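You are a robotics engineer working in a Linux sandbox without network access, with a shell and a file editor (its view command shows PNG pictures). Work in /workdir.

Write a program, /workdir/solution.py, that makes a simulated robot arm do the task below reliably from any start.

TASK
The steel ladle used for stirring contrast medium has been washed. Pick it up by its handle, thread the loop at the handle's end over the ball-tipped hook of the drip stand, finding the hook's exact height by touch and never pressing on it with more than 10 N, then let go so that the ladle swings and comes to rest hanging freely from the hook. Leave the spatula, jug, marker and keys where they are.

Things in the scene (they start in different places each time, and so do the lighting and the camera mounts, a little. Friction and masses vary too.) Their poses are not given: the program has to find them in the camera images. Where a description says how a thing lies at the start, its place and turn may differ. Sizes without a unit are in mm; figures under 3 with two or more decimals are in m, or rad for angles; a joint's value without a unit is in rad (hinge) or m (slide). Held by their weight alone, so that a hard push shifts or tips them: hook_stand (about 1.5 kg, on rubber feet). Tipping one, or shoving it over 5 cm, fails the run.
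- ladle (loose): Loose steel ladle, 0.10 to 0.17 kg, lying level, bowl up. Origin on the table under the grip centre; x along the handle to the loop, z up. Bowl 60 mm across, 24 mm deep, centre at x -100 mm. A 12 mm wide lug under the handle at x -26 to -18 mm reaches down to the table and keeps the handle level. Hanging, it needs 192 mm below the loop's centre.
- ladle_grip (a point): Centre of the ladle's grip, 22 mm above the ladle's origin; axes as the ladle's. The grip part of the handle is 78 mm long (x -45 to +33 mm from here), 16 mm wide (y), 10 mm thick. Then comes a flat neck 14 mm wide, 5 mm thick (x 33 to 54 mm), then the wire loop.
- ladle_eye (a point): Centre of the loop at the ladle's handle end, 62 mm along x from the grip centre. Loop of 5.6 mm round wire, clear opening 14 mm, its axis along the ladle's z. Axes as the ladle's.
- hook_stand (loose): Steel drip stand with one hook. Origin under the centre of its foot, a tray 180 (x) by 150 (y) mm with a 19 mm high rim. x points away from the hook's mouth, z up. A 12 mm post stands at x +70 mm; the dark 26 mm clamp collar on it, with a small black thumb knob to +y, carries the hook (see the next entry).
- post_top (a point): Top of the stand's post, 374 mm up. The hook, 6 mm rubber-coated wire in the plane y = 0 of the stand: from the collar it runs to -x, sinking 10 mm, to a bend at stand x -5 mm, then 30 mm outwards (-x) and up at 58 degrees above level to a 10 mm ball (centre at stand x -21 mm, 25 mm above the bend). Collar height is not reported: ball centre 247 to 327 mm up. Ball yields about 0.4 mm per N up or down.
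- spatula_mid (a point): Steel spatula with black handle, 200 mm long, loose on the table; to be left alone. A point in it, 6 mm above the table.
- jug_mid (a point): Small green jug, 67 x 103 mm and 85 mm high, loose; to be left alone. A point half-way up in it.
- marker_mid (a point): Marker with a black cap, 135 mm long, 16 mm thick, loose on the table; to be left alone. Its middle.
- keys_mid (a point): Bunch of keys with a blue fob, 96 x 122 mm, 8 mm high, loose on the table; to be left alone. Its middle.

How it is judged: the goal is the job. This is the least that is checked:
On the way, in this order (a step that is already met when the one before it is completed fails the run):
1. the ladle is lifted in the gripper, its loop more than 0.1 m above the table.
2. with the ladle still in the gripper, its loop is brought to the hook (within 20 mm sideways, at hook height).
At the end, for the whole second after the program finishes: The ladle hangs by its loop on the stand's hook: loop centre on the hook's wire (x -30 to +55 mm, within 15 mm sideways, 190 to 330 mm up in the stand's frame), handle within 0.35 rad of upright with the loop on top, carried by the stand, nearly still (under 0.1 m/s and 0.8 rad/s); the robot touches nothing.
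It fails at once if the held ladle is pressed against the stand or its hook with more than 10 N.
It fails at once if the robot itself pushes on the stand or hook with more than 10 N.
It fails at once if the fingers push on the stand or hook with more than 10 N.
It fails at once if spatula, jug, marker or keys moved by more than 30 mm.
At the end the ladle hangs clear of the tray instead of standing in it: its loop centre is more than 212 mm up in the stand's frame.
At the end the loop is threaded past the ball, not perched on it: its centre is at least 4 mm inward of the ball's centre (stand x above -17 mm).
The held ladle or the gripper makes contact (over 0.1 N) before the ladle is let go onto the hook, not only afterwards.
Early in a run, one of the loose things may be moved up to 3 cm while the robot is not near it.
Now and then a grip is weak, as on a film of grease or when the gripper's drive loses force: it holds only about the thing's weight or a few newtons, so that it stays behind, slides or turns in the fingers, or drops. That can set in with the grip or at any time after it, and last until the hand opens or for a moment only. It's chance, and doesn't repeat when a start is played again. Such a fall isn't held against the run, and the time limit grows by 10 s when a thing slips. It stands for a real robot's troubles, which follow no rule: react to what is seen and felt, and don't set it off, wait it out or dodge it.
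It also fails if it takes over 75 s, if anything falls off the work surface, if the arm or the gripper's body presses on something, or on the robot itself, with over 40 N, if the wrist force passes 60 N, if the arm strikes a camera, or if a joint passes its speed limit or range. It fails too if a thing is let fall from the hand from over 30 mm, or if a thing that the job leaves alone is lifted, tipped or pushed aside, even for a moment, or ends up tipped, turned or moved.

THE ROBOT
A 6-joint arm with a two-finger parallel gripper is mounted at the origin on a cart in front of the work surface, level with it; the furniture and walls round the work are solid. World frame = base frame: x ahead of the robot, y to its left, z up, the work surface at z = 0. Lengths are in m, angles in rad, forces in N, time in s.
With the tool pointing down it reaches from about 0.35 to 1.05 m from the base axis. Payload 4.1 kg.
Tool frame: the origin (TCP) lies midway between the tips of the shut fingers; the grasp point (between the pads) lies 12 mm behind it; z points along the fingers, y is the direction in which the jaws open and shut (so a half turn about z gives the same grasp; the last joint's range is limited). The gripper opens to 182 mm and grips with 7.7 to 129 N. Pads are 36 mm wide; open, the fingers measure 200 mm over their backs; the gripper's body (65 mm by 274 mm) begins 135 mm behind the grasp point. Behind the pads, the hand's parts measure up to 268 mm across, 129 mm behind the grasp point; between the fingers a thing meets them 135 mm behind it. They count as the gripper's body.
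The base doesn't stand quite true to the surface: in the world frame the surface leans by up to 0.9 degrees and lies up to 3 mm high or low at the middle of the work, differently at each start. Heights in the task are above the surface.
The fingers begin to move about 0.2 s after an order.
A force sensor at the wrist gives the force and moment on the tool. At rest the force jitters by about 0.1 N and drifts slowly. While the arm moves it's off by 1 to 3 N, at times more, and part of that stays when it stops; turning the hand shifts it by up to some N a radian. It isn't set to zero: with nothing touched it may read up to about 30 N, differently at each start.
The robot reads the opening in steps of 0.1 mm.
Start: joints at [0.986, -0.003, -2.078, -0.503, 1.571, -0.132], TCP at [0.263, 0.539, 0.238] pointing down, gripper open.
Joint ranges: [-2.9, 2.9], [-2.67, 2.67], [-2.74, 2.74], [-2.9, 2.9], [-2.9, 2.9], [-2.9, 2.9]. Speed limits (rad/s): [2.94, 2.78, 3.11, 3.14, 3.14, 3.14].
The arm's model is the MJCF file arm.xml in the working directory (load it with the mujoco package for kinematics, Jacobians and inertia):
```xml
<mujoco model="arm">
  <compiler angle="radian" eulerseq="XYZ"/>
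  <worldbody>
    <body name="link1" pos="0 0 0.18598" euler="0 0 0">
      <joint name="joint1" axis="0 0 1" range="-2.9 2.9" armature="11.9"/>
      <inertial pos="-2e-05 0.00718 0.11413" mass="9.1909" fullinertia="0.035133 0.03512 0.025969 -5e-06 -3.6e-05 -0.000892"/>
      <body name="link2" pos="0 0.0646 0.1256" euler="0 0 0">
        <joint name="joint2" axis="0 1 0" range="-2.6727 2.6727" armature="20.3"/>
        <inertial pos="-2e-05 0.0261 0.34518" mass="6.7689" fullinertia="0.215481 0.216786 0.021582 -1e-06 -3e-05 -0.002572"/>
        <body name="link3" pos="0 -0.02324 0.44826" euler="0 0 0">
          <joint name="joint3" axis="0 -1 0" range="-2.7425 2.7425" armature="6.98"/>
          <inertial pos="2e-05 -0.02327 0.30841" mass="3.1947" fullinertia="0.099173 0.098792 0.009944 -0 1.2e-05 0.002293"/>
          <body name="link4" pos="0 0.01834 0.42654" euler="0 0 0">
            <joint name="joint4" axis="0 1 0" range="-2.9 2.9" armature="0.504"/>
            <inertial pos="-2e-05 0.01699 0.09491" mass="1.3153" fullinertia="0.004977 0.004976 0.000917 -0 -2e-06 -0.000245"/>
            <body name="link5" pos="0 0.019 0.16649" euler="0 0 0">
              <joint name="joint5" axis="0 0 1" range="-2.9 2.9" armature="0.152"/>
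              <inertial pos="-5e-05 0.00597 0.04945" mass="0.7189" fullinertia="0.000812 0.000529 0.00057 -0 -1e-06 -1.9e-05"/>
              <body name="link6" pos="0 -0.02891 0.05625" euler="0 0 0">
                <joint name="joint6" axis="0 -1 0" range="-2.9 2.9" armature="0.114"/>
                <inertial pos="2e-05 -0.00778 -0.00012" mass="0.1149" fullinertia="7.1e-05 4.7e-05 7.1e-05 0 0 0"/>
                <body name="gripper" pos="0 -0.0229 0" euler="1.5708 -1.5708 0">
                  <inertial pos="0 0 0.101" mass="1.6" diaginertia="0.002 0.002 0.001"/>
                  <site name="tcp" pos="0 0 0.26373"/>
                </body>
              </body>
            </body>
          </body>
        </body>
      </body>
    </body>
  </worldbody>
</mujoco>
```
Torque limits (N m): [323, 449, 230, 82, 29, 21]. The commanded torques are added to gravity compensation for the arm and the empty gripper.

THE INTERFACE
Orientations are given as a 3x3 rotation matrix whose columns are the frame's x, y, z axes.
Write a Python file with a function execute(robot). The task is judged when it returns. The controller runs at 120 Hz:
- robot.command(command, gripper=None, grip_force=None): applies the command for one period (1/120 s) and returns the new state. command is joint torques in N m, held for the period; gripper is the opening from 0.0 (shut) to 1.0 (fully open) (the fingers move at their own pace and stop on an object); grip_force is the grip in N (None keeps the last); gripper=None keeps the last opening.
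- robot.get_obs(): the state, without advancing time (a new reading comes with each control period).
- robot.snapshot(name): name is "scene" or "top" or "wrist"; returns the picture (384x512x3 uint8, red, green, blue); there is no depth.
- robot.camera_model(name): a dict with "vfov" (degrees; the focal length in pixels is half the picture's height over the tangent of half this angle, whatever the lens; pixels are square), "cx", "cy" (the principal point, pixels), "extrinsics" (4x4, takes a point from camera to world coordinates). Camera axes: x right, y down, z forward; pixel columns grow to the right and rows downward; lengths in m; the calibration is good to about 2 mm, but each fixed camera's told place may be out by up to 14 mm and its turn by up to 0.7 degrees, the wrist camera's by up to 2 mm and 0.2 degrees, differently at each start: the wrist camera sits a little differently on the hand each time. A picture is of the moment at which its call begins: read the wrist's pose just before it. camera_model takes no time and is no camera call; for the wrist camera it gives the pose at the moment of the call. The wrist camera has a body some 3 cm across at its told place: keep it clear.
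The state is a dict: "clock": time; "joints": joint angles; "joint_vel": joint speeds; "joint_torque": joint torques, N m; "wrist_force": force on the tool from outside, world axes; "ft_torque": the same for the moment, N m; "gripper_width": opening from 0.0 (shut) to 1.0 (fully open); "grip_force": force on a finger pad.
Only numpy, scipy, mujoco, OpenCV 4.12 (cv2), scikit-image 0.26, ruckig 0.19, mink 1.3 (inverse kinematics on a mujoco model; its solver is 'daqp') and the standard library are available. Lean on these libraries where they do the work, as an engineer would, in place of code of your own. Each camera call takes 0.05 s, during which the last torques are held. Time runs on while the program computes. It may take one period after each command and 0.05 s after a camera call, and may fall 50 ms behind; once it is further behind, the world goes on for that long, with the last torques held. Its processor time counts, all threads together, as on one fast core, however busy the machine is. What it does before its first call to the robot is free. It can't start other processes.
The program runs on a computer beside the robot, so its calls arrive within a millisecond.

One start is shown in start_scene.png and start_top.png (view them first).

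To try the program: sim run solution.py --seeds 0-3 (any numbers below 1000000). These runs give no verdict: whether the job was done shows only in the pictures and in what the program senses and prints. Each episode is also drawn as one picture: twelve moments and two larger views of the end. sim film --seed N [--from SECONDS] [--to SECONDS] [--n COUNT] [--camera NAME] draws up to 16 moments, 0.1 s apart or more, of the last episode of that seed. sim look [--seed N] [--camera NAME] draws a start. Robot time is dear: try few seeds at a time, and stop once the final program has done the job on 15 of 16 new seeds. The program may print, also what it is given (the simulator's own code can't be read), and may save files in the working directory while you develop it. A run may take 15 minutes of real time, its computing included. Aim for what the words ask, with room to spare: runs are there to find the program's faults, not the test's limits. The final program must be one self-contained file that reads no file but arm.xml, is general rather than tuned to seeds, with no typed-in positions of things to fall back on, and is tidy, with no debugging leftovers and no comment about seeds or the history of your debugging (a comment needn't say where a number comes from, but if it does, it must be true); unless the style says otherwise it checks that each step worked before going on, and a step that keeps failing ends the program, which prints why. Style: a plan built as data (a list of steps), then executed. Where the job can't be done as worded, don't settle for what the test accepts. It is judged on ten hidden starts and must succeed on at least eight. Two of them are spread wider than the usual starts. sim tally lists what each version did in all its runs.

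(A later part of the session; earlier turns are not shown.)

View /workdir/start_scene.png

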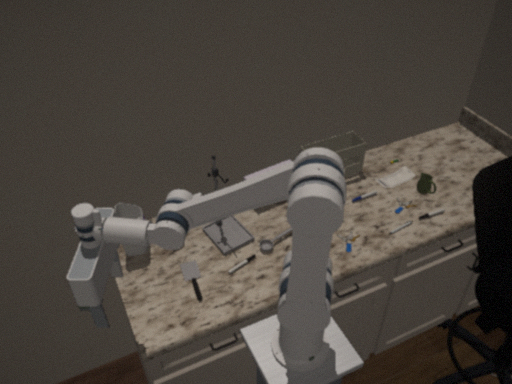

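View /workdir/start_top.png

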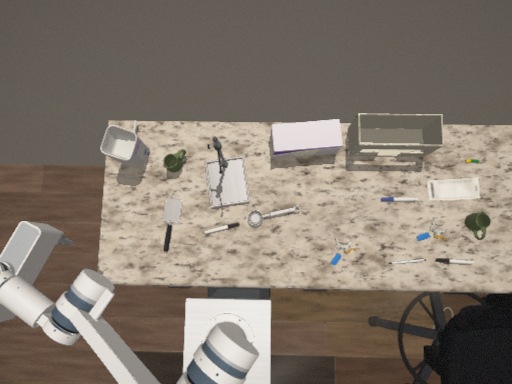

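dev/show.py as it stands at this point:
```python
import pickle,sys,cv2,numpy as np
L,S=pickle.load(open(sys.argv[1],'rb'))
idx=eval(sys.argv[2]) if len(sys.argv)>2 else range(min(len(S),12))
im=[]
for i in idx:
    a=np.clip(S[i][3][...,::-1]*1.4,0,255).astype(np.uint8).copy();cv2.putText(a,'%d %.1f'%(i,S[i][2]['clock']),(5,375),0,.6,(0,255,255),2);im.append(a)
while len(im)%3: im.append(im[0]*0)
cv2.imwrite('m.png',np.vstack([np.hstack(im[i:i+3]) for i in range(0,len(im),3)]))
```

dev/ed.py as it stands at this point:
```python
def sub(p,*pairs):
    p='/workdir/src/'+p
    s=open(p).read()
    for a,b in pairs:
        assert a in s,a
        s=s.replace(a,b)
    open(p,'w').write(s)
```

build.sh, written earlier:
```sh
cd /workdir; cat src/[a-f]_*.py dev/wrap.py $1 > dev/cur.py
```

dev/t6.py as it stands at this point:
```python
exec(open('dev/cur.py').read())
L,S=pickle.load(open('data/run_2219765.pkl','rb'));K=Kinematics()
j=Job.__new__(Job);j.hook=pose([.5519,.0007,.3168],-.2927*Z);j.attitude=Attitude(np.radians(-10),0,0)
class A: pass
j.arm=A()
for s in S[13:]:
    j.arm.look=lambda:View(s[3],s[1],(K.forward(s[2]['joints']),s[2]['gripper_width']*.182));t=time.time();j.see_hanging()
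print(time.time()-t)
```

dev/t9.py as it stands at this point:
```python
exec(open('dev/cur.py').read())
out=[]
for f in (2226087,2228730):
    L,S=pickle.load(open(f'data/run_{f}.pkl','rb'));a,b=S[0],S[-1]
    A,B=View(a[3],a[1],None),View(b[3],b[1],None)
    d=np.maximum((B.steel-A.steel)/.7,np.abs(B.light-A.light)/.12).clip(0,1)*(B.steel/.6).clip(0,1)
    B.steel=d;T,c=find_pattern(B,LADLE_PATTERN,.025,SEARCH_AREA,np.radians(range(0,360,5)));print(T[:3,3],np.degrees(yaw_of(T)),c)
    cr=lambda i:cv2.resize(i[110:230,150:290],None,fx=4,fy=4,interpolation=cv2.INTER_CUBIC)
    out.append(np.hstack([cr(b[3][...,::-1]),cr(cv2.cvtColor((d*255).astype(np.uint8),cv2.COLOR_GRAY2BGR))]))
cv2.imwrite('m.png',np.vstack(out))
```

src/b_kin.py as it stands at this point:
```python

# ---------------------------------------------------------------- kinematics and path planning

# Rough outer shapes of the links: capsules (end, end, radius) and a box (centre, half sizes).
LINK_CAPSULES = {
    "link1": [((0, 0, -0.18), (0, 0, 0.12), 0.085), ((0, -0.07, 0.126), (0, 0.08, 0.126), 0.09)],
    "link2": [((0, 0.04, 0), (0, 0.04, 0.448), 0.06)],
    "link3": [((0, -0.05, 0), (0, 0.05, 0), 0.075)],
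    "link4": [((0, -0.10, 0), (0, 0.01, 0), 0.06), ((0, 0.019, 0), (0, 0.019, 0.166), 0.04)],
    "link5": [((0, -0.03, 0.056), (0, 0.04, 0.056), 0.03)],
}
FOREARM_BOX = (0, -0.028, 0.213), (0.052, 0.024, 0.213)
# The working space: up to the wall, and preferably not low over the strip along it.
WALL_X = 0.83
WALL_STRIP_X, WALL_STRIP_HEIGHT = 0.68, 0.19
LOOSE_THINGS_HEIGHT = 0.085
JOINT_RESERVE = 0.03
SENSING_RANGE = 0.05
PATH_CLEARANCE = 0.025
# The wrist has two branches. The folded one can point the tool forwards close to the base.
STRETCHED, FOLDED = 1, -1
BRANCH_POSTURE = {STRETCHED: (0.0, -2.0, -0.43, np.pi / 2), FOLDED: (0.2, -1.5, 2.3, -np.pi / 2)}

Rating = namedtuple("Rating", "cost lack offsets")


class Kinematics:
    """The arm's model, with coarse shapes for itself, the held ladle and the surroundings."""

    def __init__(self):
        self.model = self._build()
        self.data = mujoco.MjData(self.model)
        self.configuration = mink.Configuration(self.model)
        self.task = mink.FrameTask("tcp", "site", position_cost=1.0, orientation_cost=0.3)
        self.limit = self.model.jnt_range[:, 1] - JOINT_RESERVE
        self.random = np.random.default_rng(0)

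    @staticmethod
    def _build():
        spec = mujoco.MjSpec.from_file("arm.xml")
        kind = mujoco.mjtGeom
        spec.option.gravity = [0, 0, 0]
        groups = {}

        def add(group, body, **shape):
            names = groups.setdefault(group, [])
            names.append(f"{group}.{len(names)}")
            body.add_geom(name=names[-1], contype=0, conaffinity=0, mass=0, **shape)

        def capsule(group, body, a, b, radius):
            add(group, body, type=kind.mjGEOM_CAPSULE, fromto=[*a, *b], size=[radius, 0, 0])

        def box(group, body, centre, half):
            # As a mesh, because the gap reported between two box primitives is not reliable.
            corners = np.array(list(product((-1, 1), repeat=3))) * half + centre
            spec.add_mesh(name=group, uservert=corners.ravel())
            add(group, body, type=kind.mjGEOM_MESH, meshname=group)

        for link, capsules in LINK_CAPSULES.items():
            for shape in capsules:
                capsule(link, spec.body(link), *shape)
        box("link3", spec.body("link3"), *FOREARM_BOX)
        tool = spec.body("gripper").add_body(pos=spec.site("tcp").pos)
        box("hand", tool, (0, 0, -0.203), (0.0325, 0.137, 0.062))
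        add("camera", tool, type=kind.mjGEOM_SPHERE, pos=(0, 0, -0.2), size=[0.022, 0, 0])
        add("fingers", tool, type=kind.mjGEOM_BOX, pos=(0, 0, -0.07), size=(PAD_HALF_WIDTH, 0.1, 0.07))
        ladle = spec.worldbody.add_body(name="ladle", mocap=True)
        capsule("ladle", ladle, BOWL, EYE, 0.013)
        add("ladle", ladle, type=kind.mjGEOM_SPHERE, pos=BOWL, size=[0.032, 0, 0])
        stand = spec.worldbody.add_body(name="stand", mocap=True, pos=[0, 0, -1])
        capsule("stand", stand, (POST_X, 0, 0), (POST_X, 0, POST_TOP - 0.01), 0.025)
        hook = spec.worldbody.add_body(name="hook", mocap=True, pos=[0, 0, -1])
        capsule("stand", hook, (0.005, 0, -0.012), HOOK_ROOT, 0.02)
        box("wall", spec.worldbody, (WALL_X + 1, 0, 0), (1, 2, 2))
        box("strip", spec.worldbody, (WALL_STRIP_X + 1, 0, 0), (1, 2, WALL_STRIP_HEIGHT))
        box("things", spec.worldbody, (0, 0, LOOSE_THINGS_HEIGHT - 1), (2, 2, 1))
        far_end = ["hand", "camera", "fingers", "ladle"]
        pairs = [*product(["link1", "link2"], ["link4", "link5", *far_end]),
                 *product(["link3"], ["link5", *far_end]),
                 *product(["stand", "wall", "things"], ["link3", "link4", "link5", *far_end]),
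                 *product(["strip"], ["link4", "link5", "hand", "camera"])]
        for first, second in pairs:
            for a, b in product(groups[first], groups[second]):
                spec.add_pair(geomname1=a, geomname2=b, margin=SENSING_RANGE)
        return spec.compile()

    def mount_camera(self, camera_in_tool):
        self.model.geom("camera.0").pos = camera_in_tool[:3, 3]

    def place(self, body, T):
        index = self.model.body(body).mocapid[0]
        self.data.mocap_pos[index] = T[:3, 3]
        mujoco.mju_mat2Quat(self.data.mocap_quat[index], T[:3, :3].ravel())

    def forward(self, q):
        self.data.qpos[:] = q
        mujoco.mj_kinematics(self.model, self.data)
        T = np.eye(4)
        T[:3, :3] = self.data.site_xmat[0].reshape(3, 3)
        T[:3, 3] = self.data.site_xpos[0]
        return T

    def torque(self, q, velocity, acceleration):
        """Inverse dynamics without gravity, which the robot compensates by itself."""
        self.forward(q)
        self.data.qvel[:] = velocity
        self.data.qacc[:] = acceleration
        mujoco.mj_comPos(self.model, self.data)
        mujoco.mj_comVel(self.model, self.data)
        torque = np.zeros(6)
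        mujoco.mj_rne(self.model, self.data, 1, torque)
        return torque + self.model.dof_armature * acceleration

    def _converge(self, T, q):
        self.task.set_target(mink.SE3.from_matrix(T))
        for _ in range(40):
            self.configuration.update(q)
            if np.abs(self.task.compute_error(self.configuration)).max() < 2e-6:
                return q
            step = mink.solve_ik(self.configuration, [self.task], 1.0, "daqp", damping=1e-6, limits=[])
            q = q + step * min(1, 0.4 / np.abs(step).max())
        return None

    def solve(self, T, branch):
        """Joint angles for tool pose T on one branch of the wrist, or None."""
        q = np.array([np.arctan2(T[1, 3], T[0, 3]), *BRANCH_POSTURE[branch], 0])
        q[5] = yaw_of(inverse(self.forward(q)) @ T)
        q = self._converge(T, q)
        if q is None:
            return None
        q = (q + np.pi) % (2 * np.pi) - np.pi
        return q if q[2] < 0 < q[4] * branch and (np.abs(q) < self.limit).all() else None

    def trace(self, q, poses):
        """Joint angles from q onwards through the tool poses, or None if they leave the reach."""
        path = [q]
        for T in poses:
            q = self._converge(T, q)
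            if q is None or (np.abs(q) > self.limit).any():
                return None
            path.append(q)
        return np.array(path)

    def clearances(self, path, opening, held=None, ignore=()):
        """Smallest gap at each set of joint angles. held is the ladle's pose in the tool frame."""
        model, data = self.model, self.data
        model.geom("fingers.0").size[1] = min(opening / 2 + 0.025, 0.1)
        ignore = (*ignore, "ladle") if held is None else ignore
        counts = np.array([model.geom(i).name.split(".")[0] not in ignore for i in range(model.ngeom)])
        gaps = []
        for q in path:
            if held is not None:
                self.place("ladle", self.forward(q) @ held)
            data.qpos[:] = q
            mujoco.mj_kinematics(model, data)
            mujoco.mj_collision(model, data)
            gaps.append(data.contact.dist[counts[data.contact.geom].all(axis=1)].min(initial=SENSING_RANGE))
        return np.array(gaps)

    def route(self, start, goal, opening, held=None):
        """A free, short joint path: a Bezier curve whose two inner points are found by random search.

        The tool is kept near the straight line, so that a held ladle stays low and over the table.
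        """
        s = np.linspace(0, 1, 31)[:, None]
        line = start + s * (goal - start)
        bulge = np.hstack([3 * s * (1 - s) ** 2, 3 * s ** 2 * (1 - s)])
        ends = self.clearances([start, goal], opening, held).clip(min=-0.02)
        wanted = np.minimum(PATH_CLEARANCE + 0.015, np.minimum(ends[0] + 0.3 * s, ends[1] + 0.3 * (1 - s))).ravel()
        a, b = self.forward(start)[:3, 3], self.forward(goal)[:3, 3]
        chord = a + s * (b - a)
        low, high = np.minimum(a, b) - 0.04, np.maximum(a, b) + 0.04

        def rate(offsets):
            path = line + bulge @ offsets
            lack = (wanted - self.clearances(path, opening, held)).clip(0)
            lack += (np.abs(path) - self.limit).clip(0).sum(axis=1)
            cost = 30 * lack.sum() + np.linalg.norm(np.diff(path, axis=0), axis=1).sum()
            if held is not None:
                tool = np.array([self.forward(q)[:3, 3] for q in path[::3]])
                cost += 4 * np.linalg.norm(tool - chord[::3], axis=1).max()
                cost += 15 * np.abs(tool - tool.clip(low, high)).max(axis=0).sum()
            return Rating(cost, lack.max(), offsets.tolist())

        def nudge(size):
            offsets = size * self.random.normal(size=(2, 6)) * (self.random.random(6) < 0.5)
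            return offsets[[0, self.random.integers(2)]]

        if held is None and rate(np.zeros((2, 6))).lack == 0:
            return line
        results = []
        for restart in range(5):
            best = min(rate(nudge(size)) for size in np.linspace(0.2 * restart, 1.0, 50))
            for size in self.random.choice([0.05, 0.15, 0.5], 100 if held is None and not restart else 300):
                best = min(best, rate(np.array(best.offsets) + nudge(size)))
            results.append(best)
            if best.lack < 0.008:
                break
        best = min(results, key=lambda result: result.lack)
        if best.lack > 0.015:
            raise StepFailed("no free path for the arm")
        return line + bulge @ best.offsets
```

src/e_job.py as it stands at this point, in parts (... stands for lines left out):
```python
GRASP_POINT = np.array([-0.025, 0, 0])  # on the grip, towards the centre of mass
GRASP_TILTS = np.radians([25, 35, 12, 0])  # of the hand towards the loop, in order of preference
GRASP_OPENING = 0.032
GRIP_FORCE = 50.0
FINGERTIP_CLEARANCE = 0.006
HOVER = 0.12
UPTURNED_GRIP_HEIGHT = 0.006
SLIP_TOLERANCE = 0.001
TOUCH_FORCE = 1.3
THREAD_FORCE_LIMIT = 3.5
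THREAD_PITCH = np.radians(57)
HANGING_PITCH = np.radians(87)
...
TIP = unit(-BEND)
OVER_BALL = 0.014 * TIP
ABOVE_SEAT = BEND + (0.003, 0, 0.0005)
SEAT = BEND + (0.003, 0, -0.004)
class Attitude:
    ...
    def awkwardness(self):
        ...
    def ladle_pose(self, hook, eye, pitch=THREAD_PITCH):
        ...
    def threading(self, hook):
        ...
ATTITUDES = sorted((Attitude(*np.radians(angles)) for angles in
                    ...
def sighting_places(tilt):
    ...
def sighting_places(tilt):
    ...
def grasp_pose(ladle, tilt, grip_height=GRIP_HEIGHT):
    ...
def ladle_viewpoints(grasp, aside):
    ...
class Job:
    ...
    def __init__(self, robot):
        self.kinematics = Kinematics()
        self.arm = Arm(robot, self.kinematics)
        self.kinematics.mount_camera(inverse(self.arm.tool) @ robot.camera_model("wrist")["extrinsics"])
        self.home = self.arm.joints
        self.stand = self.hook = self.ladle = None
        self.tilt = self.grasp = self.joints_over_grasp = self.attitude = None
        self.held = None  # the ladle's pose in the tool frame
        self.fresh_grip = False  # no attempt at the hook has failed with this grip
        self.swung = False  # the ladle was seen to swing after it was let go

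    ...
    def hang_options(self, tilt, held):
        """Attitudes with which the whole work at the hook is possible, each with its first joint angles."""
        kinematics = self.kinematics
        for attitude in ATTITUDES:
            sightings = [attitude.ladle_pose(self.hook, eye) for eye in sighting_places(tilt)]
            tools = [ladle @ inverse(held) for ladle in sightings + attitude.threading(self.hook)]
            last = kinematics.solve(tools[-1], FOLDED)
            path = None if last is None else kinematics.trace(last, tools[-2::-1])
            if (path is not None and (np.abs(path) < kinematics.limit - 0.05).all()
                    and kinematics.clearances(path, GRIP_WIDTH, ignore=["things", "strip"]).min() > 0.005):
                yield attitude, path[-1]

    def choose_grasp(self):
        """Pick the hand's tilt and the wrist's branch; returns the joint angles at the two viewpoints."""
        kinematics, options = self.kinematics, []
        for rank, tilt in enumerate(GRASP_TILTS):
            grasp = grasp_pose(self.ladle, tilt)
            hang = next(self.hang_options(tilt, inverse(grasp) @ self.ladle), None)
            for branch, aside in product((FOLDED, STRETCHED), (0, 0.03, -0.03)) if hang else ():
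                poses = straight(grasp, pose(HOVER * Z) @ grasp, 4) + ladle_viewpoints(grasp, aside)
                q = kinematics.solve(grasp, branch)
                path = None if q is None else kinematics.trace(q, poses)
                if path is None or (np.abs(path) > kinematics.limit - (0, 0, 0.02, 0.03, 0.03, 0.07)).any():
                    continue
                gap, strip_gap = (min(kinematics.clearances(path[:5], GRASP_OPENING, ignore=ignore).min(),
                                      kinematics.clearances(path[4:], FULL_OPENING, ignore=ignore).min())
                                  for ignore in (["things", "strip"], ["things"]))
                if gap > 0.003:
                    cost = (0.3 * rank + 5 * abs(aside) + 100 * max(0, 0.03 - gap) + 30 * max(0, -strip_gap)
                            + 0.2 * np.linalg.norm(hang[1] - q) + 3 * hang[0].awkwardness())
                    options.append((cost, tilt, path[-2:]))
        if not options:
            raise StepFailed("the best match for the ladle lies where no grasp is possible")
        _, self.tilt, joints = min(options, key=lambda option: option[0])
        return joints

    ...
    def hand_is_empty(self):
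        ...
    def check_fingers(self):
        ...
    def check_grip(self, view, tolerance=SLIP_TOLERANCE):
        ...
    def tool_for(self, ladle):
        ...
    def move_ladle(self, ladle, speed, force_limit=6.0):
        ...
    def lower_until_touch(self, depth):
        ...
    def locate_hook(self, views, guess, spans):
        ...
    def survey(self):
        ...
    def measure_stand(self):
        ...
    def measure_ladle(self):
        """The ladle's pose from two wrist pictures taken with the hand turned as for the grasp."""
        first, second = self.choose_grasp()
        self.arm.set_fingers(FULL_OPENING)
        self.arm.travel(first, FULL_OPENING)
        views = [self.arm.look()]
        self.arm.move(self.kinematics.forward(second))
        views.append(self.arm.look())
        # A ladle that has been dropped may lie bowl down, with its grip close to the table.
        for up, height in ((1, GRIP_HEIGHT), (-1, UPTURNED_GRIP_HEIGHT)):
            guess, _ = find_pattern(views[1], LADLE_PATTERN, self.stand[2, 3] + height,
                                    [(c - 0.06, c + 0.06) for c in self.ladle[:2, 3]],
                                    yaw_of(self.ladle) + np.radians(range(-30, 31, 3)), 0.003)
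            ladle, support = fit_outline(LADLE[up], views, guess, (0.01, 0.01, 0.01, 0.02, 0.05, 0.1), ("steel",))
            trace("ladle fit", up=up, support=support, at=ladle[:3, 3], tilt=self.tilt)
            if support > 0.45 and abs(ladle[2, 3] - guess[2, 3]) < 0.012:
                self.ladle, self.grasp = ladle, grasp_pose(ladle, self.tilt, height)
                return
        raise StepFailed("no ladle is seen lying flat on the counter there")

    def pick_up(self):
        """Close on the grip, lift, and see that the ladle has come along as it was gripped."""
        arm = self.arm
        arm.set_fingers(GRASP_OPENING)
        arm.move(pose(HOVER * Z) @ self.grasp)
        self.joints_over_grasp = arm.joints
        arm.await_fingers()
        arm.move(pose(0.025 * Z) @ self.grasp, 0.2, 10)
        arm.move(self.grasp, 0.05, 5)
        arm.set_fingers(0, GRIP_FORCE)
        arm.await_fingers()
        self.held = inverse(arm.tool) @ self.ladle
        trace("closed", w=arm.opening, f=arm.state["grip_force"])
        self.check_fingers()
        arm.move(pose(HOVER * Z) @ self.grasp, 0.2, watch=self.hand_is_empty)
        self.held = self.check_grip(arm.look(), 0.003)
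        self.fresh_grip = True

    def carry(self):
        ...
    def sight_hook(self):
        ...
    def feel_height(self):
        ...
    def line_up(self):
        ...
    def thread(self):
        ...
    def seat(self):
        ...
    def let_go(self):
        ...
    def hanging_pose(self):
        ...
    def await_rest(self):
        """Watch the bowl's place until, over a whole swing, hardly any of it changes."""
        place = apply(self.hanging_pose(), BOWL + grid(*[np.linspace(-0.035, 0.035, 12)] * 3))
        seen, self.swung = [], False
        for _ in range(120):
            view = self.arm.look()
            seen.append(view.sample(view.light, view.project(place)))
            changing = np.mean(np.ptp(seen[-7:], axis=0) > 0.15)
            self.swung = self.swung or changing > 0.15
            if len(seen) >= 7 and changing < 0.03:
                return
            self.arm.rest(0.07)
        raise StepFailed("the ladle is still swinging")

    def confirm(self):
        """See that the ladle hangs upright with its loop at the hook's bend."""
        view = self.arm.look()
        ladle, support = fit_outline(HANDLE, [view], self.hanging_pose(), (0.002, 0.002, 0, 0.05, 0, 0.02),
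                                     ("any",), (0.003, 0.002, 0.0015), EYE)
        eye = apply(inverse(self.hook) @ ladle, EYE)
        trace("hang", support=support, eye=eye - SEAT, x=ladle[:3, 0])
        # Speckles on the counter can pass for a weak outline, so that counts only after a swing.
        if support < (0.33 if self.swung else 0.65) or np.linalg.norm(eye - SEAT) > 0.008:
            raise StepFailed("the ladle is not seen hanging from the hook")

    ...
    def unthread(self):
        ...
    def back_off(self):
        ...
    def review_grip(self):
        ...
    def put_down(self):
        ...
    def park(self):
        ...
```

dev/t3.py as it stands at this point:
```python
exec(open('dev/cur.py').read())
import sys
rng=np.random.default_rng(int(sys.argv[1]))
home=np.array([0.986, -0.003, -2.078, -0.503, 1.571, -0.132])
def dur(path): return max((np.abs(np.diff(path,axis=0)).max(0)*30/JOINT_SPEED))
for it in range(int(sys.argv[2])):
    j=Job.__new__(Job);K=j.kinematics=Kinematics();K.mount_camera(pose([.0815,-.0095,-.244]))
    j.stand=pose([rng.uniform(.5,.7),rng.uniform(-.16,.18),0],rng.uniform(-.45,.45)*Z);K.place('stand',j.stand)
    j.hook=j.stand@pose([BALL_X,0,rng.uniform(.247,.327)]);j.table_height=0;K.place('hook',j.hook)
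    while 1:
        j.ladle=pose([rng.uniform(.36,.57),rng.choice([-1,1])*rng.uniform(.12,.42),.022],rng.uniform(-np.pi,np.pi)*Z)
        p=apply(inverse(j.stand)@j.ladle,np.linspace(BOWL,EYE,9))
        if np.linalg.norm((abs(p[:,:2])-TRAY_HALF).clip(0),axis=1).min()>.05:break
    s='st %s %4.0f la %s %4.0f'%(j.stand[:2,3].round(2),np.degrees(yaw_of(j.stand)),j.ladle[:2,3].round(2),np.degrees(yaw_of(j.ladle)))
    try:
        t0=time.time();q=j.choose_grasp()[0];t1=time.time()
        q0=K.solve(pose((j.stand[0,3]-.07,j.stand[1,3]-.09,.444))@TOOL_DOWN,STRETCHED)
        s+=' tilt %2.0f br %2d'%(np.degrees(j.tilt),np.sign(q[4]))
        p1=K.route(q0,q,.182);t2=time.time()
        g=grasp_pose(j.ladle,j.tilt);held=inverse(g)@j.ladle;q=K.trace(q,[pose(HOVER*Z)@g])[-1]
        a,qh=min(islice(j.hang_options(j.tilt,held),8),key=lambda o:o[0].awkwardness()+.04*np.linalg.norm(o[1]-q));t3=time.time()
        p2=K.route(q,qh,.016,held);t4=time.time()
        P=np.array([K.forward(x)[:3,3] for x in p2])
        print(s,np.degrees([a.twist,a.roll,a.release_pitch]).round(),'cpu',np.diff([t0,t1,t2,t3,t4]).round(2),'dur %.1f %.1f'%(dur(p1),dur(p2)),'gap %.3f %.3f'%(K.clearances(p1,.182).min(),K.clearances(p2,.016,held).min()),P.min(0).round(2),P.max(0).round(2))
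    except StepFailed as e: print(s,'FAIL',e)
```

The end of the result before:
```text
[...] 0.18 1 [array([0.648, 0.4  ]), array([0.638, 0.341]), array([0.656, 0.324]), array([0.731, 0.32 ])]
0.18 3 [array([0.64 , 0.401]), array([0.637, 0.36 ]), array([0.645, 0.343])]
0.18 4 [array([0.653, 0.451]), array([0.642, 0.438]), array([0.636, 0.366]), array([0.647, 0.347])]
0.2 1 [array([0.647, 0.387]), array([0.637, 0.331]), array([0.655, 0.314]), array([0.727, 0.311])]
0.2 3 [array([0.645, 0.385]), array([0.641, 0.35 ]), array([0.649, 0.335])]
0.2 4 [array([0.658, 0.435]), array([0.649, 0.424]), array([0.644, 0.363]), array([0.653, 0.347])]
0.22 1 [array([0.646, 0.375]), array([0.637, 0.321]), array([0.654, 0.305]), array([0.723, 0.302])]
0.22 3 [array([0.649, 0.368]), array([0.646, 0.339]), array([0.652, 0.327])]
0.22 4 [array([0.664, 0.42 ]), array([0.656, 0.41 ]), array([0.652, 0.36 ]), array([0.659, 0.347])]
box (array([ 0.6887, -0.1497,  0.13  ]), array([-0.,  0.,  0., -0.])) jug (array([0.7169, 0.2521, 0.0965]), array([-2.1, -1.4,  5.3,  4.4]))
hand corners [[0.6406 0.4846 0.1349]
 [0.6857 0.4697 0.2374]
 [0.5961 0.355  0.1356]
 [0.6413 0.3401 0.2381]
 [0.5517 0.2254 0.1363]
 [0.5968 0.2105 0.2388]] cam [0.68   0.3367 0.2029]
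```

```bash
cd /workdir; sim run dev/cur.py --seeds 2002 | tee /tmp/o | cut -c1-250; cat > dev/t12.py <<'E'
exec(open('dev/cur.py').read())
import glob
out=[]
for f in ['2237628','2219765','2224581','2224518','2225186','2225078','2230948','2231495','2234557']:
    s=pickle.load(open(f'data/run_{f}.pkl','rb'))[1][0];v=View(s[3],s[1],None);im=cv2.resize(s[3][...,::-1],None,fx=2,fy=2,interpolation=cv2.INTER_CUBIC)
    for (x0,x1),(y0,y1),h in [((.63,.77),(.335,.48),.17),((.685,.82),(-.42,-.145),.135),((.70,.83),(-.78,-.45),.19)]:
        p=v.project(np.array([[x0,y0,h],[x1,y0,h],[x1,y1,h],[x0,y1,h]]))*2+.5;cv2.polylines(im,[p.round().astype(np.int32)],True,(0,0,255),1)
    out.append(im[170:370,140:940])
cv2.imwrite('m.png',np.hstack([np.vstack(out[:4]),np.vstack(out[4:8])]))
E
python dev/t12.py; cp m.png m2.png;  python dev/show.py $(grep -o 'data/run.*pkl' /tmp/o) "[12,13,14,15,-2,-1]"
```

View /workdir/m2.png

View /workdir/m.png

```text
seed 2002: ran (31.85 s, 1.75 s of it while the program computed)
  peaks (forces smoothed over 0.04 s; joint_speed as a share of its limit): {'wrist_N': 4.97, 'joint_speed': 0.63}
  printed:
    [0.0 survey]  0.12 tray contrast=0.8603 at=[0.614 0.148 0.019] yaw=-0.1745
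     0.26 ladle contrast=0.9136 at=[ 0.466 -0.264  0.022] yaw=-1.9199
    [0.3 measure_stand]  2.35 hook support=1.0 ball=1.0 at=[0.5916 0.1347 0.3039] yaw=-0.2122
    [2.4 measure_ladle]  4.41 ladle fit up=1.0 support=0.9646 at=[ 0.444  -0.2711  0.0239] tilt=0.4363
    [4.4 pick_up] grip 0.98 0.6 [8.6 carry]  8.63 carry att=[-5.  0. 82.]
    [13.0 sight_hook] grip 0.82 0.1 grip 0.95 0.1 grip 0.88 0.1 14.55 hook support=0.8092 ball=0.7971 at=[0.592  0.1342 0.3035] yaw=-0.2108
    [14.6 feel_height] grip 0.74 0.3 grip 0.80 0.3 18.48 touch f=[-0.6448  0.2351  1.6236] down=0.009
    grip 0.76 0.3 ball felt at z = 0.3038 m, seen at 0.3035 m
    [19.0 line_up] grip 0.76 0.3 [19.8 thread] [24.3 seat] 25.51 touch f=[ 0.2758 -0.0613  1.7756] down=0.0042
    loop seated on the hook with 1.8 N
    [25.6 let_go] [27.2 await_rest] [30.4 confirm] 30.46 hang support=0.4535 eye=[0.0001 0.001  0.0008] x=[ 0.0519 -0.0218  0.9984]
    the ladle hangs on the hook
    data/run_2238388.pkl
seed 2002 drawn, picture: /workdir/pics/film_48_2002.png
1 run
```

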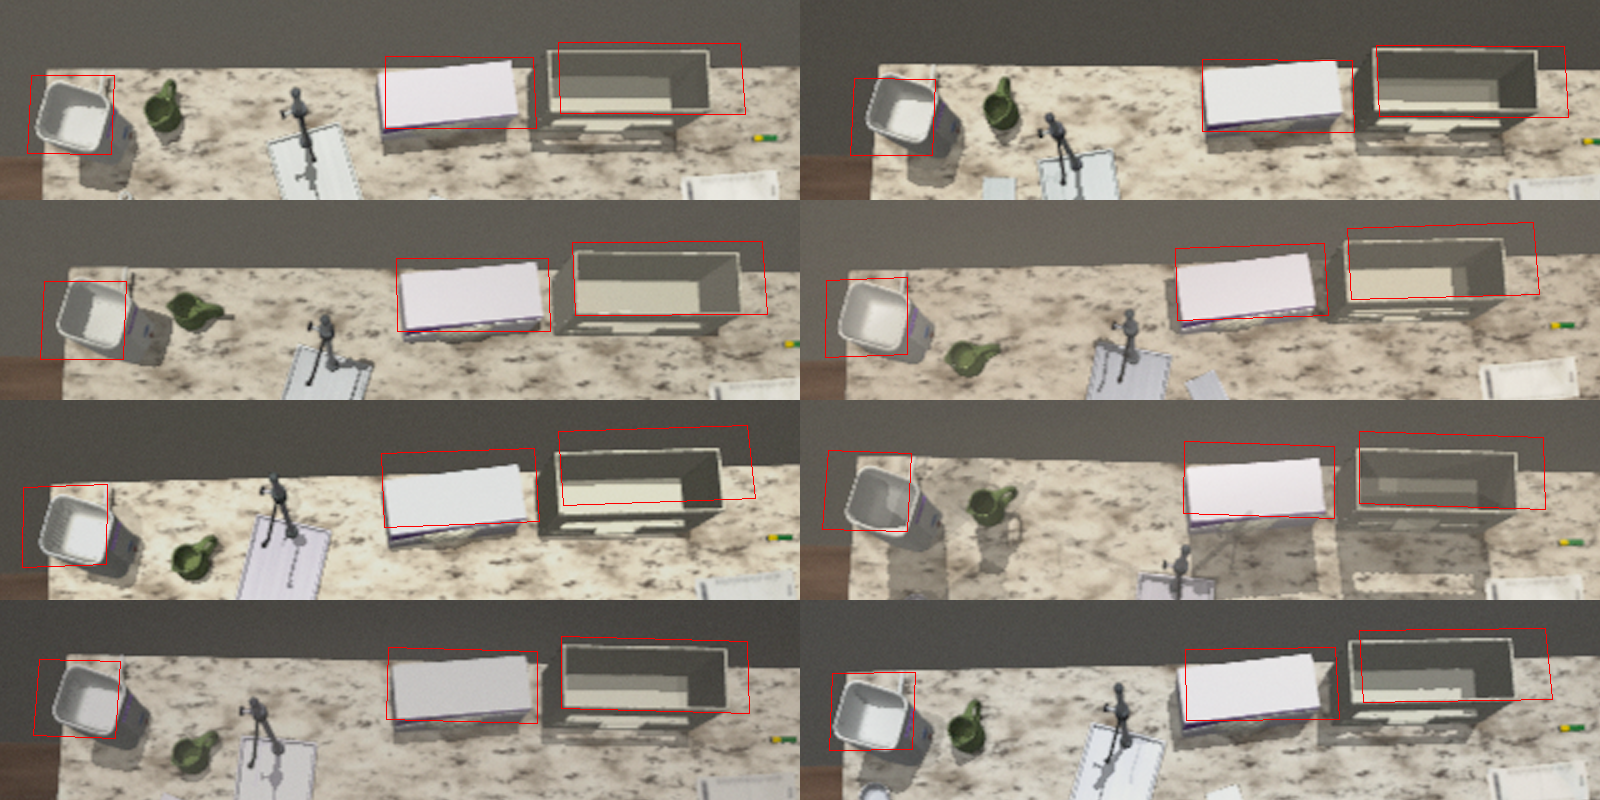

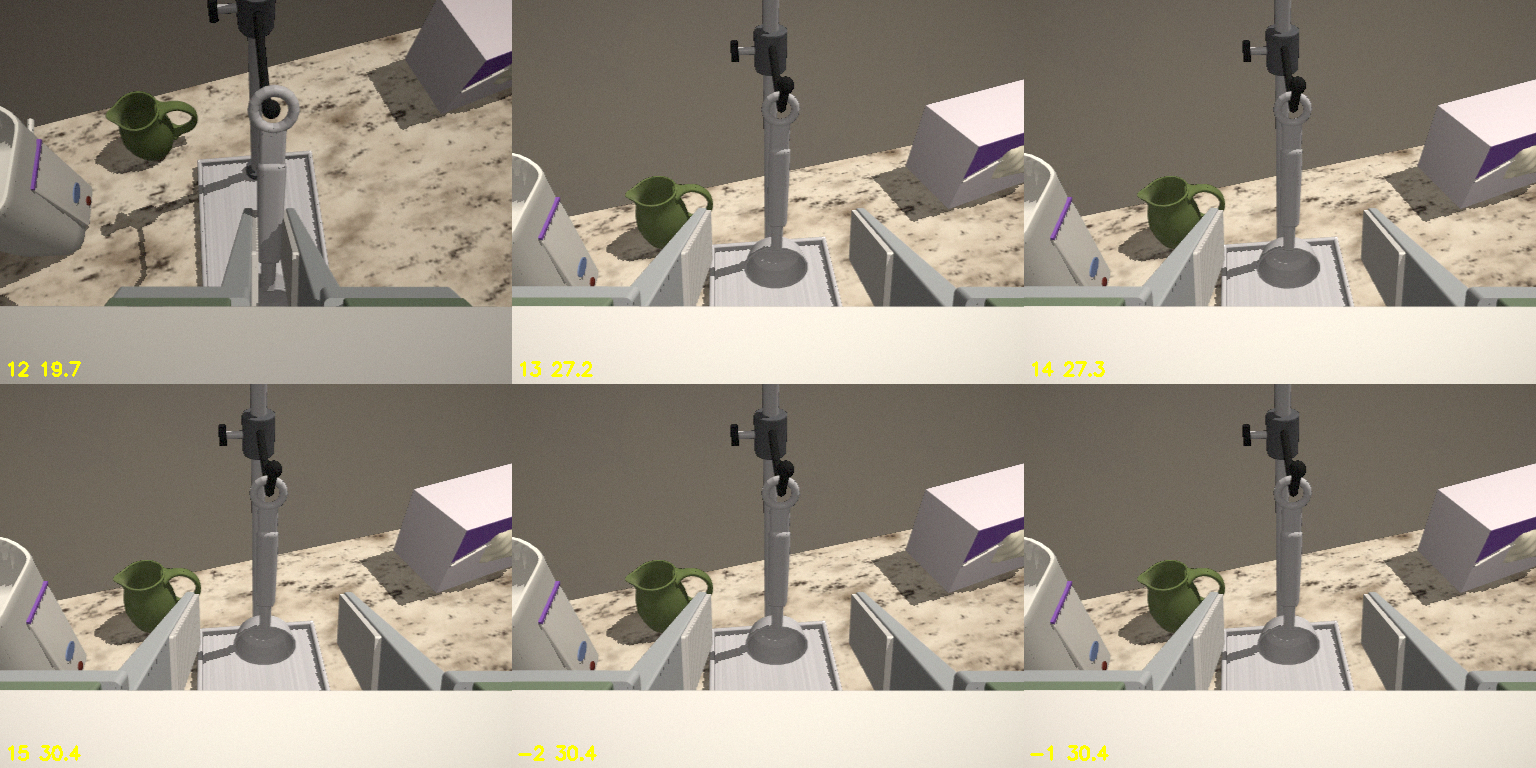

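```bash
cd /workdir; cat > dev/t13.py <<'E'
exec(open('dev/cur.py').read())
K=Kinematics()
C=[(2238388,[.592,.1342,.3038],-.2108,-5,-1),(2234557,[.5678,-.0389,.2963],-.0635,15,-1),(2231495,[.592,-.0264,.2553],-.283,-10,-1),(2231028,[.5563,.0391,.2958],.0104,10,-1),(2230948,[.4813,-.1076,.2487],-.0806,0,-1),
(2224581,[.6386,.0492,.296],-.2543,-5,-1),(2224518,[.5606,.0731,.3294],-.0717,-15,-1),(2224628,[.5645,.11,.2752],-.1588,-5,-1),(2225258,[.5712,.0656,.3165],.1684,5,-1),(2225078,[.5414,-.0375,.2884],-.2067,15,-1),(2225201,[.5774,.1036,.2549],-.2868,0,-1),(2223047,[.6252,.0875,.2979],-.2425,-5,-1),(2222817,[.5035,.0657,.2732],.2724,0,-1),(2222792,[.5555,-.044,.2547],.0517,5,-1),(2229100,[.638,.0495,.2962],-.2532,-5,-1),(2229183,[.6143,-.0292,.2521],-.1238,20,-1),(2231821,[.6046,.0761,.3002],-.2355,-5,-1)]
for f,hk,yw,tw,i in C:
    s=pickle.load(open(f'data/run_{f}.pkl','rb'))[1][i];v=View(s[3],s[1],(K.forward(s[2]['joints']),s[2]['gripper_width']*.182))
    g=Attitude(np.radians(tw)/2,0,0).ladle_pose(pose(hk,yw*Z),SEAT,HANGING_PITCH);o=[]
    for sh,cu in [(HANDLE,('any',)),(HANDLE,('steel',)),(HANDLE,('steel','any')),(LADLE[1],('steel','any'))]:
        o.append(fit_outline(sh,[v],g,(.002,.002,0,.05,0,.02),cu,(.003,.002,.0015),EYE)[1])
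    P=np.vstack([grid(np.linspace(-.04,.05,19),[-.004,.004],[.004]),(EYE+LOOP_RADIUS*circle(16))[4:13]])
    st=v.sample(v.steel,v.project(apply(g,P)))
    print(f,np.round(o,2),np.mean(st>.5).round(2),np.nanpercentile(st,[10,25,50]).round(2))
E
python dev/t13.py
```

```text
2238388 [0.51 0.48 0.63 0.77] 1.0 [0.9  0.92 0.95]
2234557 [0.73 0.64 0.97 0.87] 1.0 [0.8  0.84 0.86]
2231495 [0.6  0.49 0.69 0.62] 1.0 [0.83 0.85 0.89]
2231028 [0.62 0.69 0.74 0.6 ] 1.0 [0.8  0.84 0.91]
2230948 [0.8  0.52 0.77 0.75] 1.0 [0.97 1.01 1.05]
2224581 [0.6  0.59 0.69 0.61] 0.0 [0.22 0.26 0.31]
2224518 [0.71 0.84 0.91 0.83] 1.0 [0.86 0.9  0.93]
2224628 [0.74 0.69 0.77 0.71] 0.98 [0.69 0.75 0.82]
2225258 [0.65 0.9  0.92 0.81] 1.0 [1.25 1.27 1.31]
2225078 [0.87 0.56 0.92 0.85] 1.0 [1.33 1.38 1.41]
2225201 [0.83 0.62 0.83 0.69] 1.0 [0.89 0.95 0.98]
2223047 [0.42 0.41 0.55 0.67] 1.0 [0.79 0.83 0.87]
2222817 [0.84 0.85 0.9  0.84] 1.0 [0.87 0.9  0.94]
2222792 [0.72 0.77 0.81 0.65] 1.0 [0.81 0.85 0.88]
2229100 [0.73 0.67 0.81 0.8 ] 1.0 [0.75 0.78 0.82]
2229183 [0.53 0.87 0.91 0.83] 1.0 [0.98 1.03 1.06]
2231821 [0.42 0.15 0.3  0.36] 0.7 [-0.11  0.11  1.17]
```

```bash
cd /workdir; python - <<'E'
import sys;sys.path.insert(0,'/workdir/dev')
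from ed import sub
sub('b_kin.py',('''# The working space: up to the wall, and preferably not low over the strip along it.
WALL_X = 0.83
WALL_STRIP_X, WALL_STRIP_HEIGHT = 0.68, 0.19
LOOSE_THINGS_HEIGHT = 0.085
''','''# Keep-out boxes (low corner, high corner): the wall and the fixed furnishings along it.
KEEP_OUT = [((0.83, -2, -1), (2, 2, 2)),
            ((0.625, 0.325, -1), (0.83, 0.49, 0.175)),
            ((0.68, -0.42, -1), (0.83, -0.135, 0.135)),
            ((0.69, -0.80, -1), (0.83, -0.42, 0.20))]
LOOSE_THINGS_HEIGHT = 0.085
'''),
('''        box("wall", spec.worldbody, (WALL_X + 1, 0, 0), (1, 2, 2))
        box("strip", spec.worldbody, (WALL_STRIP_X + 1, 0, 0), (1, 2, WALL_STRIP_HEIGHT))
''','''        for low, high in np.array(KEEP_OUT):
            box("room", spec.worldbody, (high + low) / 2, (high - low) / 2)
'''),
('''*product(["stand", "wall", "things"], ["link3", "link4", "link5", *far_end]),
                 *product(["strip"], ["link4", "link5", "hand", "camera"])]''','''*product(["stand", "room", "things"], ["link3", "link4", "link5", *far_end])]'''),
('''            spec.add_mesh(name=group, uservert=corners.ravel())
            add(group, body, type=kind.mjGEOM_MESH, meshname=group)''','''            mesh = spec.add_mesh(name=f"box{len(spec.meshes)}", uservert=corners.ravel())
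            add(group, body, type=kind.mjGEOM_MESH, meshname=mesh.name)'''))
sub('e_job.py',('ignore=["things", "strip"]).min() > 0.005','ignore=["things"]).min() > 0.005'),
('''                gap, strip_gap = (min(kinematics.clearances(path[:5], GRASP_OPENING, ignore=ignore).min(),
                                      kinematics.clearances(path[4:], FULL_OPENING, ignore=ignore).min())
                                  for ignore in (["things", "strip"], ["things"]))
''','''                gap = min(*kinematics.clearances(path[:5], GRASP_OPENING, ignore=["things"]),
                          *kinematics.clearances(path[4:], FULL_OPENING, ignore=["things"]))
'''),(' + 30 * max(0, -strip_gap)',' + 3 * self.bumps[tilt]'),
('''        self.swung = False  # the ladle was seen to swing after it was let go
''','''        self.handled = False  # the fingers have closed on the ladle before
        self.bumps = Counter()  # descents that met something, by the hand's tilt
'''),
('seen, self.swung = [], False','seen = []'),
('''            changing = np.mean(np.ptp(seen[-7:], axis=0) > 0.15)
            self.swung = self.swung or changing > 0.15
            if len(seen) >= 7 and changing < 0.03:
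''','''            if len(seen) >= 7 and np.mean(np.ptp(seen[-7:], axis=0) > 0.15) < 0.03:
'''),
('("any",), (0.003, 0.002, 0.0015), EYE)','("steel",), (0.003, 0.002, 0.0015), EYE)'),
('''        # Speckles on the counter can pass for a weak outline, so that counts only after a swing.
        if support < (0.33 if self.swung else 0.65) or''','''        # The steel post stands behind the ladle and hides up to half of its outline.
        if support < 0.27 or'''),
('''        for up, height in ((1, GRIP_HEIGHT), (-1, UPTURNED_GRIP_HEIGHT)):
''','''        for up, height in [(1, GRIP_HEIGHT)] + [(-1, UPTURNED_GRIP_HEIGHT)] * self.handled:
'''),('guess[2, 3]) < 0.012:','guess[2, 3]) < (0.012 if self.handled else 0.02):'),
('''        arm.move(pose(0.025 * Z) @ self.grasp, 0.2, 10)
        arm.move(self.grasp, 0.05, 5)
        arm.set_fingers(0, GRIP_FORCE)
''','''        for height, speed in ((0.04, 0.15), (0, 0.04)):
            if arm.feel(straight(arm.tool, pose(height * Z) @ self.grasp), speed, 6.0):
                self.bumps[self.tilt] += 1
                raise StepFailed("the hand met something on its way down to the grip")
        self.handled = True
        arm.set_fingers(0, GRIP_FORCE)
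'''))
E
sed -i "s/j.table_height=0;/j.bumps=Counter();/; s/rng.uniform(.36,.57)/rng.uniform(.36,.58)/" dev/t3.py dev/t3b.py; sh dev/build.sh;  export OMP_NUM_THREADS=1; for i in 0 1 2 3; do python dev/t3.py $i 60 > /tmp/o$i & done; wait; cat /tmp/o[0-3] | grep -E "FAIL|gap -|gap [0-9.]+ -"|cut -c1-160; cat /tmp/o[0-3] | grep -o "tilt .."|sort|uniq -c; sim run dev/cur.py --seeds 2001 | cut -c1-250
```

```text
st [0.61 0.11]   -4 la [0.56 0.41] -175 tilt 25 br -1 FAIL no free path for the arm
st [ 0.56 -0.02]   16 la [0.57 0.29]   34 tilt 12 br  1 [ 0.  0. 82.] cpu [0.08 0.14 0.03 0.88] dur 0.9 2.9 gap 0.040 -0.008 [ 0.43 -0.02  0.12] [0.55 0.27 0.3 
st [ 0.66 -0.05]  -12 la [ 0.55 -0.22]  178 tilt 25 br -1 [-20.   0.  82.] cpu [0.34 0.13 0.1  0.52] dur 1.7 1.4 gap 0.035 -0.005 [ 0.54 -0.22  0.13] [0.58 0.02
st [ 0.56 -0.1 ]   20 la [0.51 0.41]  153 tilt 25 br  1 [ 0.  0. 82.] cpu [0.1  0.13 0.04 0.41] dur 2.0 2.6 gap 0.035 -0.003 [ 0.4  -0.15  0.13] [0.53 0.39 0.3 
st [0.7  0.03]  -25 la [0.58 0.22] -112 tilt 12 br  1 [-5. -4. 82.] cpu [0.12 0.14 0.05 0.86] dur 1.5 2.7 gap 0.040 -0.012 [0.56 0.12 0.13] [0.62 0.24 0.3 ]
st [0.62 0.08]  -19 la [0.52 0.39]  -57 FAIL the best match for the ladle lies where no grasp is possible
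st [0.54 0.16]  -21 la [0.54 0.35]  140 FAIL the best match for the ladle lies where no grasp is possible
st [ 0.59 -0.11]   -5 la [0.58 0.41]   81 FAIL the best match for the ladle lies where no grasp is possible
st [ 0.58 -0.02]    9 la [0.49 0.37]   82 FAIL the best match for the ladle lies where no grasp is possible
st [0.56 0.09]   -3 la [ 0.56 -0.21]  180 tilt 25 br -1 [-10.  -4.  82.] cpu [0.2  0.13 0.07 0.44] dur 1.7 2.3 gap 0.035 -0.010 [ 0.45 -0.21  0.13] [0.59 0.15 0
st [ 0.66 -0.07]  -11 la [0.54 0.31] -109 FAIL the best match for the ladle lies where no grasp is possible
st [0.56 0.08]  -15 la [0.57 0.3 ] -166 tilt 25 br -1 FAIL no free path for the arm
st [ 0.66 -0.07]    7 la [0.56 0.39]  145 FAIL the best match for the ladle lies where no grasp is possible
st [0.59 0.01]    6 la [0.57 0.29]   42 tilt 12 br  1 [10.  0. 82.] cpu [0.13 0.13 0.06 0.79] dur 0.8 3.0 gap 0.040 -0.000 [0.44 0.03 0.13] [0.55 0.28 0.3 ]
st [0.66 0.03]   15 la [ 0.57 -0.3 ]  168 tilt 25 br -1 [ 0.  0. 82.] cpu [0.12 0.14 0.04 0.54] dur 1.7 1.6 gap 0.035 -0.022 [ 0.53 -0.31  0.13] [0.6  0.03 0.24
st [0.58 0.09]    5 la [0.56 0.32]   16 tilt  0 br  1 [20.  4. 75.] cpu [0.33 0.19 0.18 0.4 ] dur 1.1 2.8 gap 0.036 -0.010 [0.42 0.1  0.13] [0.54 0.31 0.31]
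st [0.63 0.07]   17 la [0.53 0.38] -143 FAIL the best match for the ladle lies where no grasp is possible
st [ 0.67 -0.03]   -1 la [0.51 0.38]  -81 FAIL the best match for the ladle lies where no grasp is possible
st [ 0.63 -0.04]    8 la [0.51 0.27]  -59 FAIL the best match for the ladle lies where no grasp is possible
     17 tilt  0
     19 tilt 12
    181 tilt 25
     14 tilt 35
seed 2001: ran (29.27 s, 1.1 s of it while the program computed)
  peaks (forces smoothed over 0.04 s; joint_speed as a share of its limit): {'wrist_N': 5.79, 'joint_speed': 0.63}
  printed:
    [0.0 survey]  0.12 tray contrast=0.8551 at=[ 0.618 -0.016  0.019] yaw=0.2618
     0.24 ladle contrast=0.7948 at=[0.514 0.368 0.022] yaw=-0.3491
    [0.2 measure_stand]  2.52 hook support=1.0 ball=1.0 at=[ 0.5968 -0.0321  0.2789] yaw=0.2739
    [2.5 measure_ladle]  4.70 ladle fit up=1.0 support=0.9646 at=[0.5375 0.3742 0.0138] tilt=0.2094
    [4.7 pick_up] grip 0.99 1.4 [9.4 carry]  9.43 carry att=[ 0.  0. 82.]
    [12.6 sight_hook] grip 0.91 0.2 grip 0.96 0.2 grip 0.78 0.3 14.12 hook support=0.637 ball=0.5362 at=[ 0.5975 -0.0326  0.277 ] yaw=0.2762
    [14.1 feel_height] grip 0.79 0.2 grip 0.79 0.2 18.02 touch f=[-0.572 -0.305  1.486] down=0.0084
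    grip 0.78 0.3 ball felt at z = 0.2775 m, seen at 0.2770 m
    [18.6 line_up] grip 0.76 0.2 [19.3 thread] [23.9 seat] 25.35 touch f=[0.671  0.1079 1.52  ] down=0.0055
    loop seated on the hook with 1.7 N
    [25.4 let_go] [27.1 await_rest] [27.8 confirm] 27.88 hang support=0.8256 eye=[-0.     -0.0002 -0.0009] x=[0.0494 0.023  0.9985]
    the ladle hangs on the hook
    data/run_2239715.pkl
seed 2001 drawn, picture: /workdir/pics/film_49_2001.png
1 run
```

```bash
cd /workdir; sim film --seed 2001 --from 25.6 --to 29.2 --n 16 --camera wrist
```

View /workdir/pics/part_3_2001.png

```text
picture: /workdir/pics/part_3_2001.png
```

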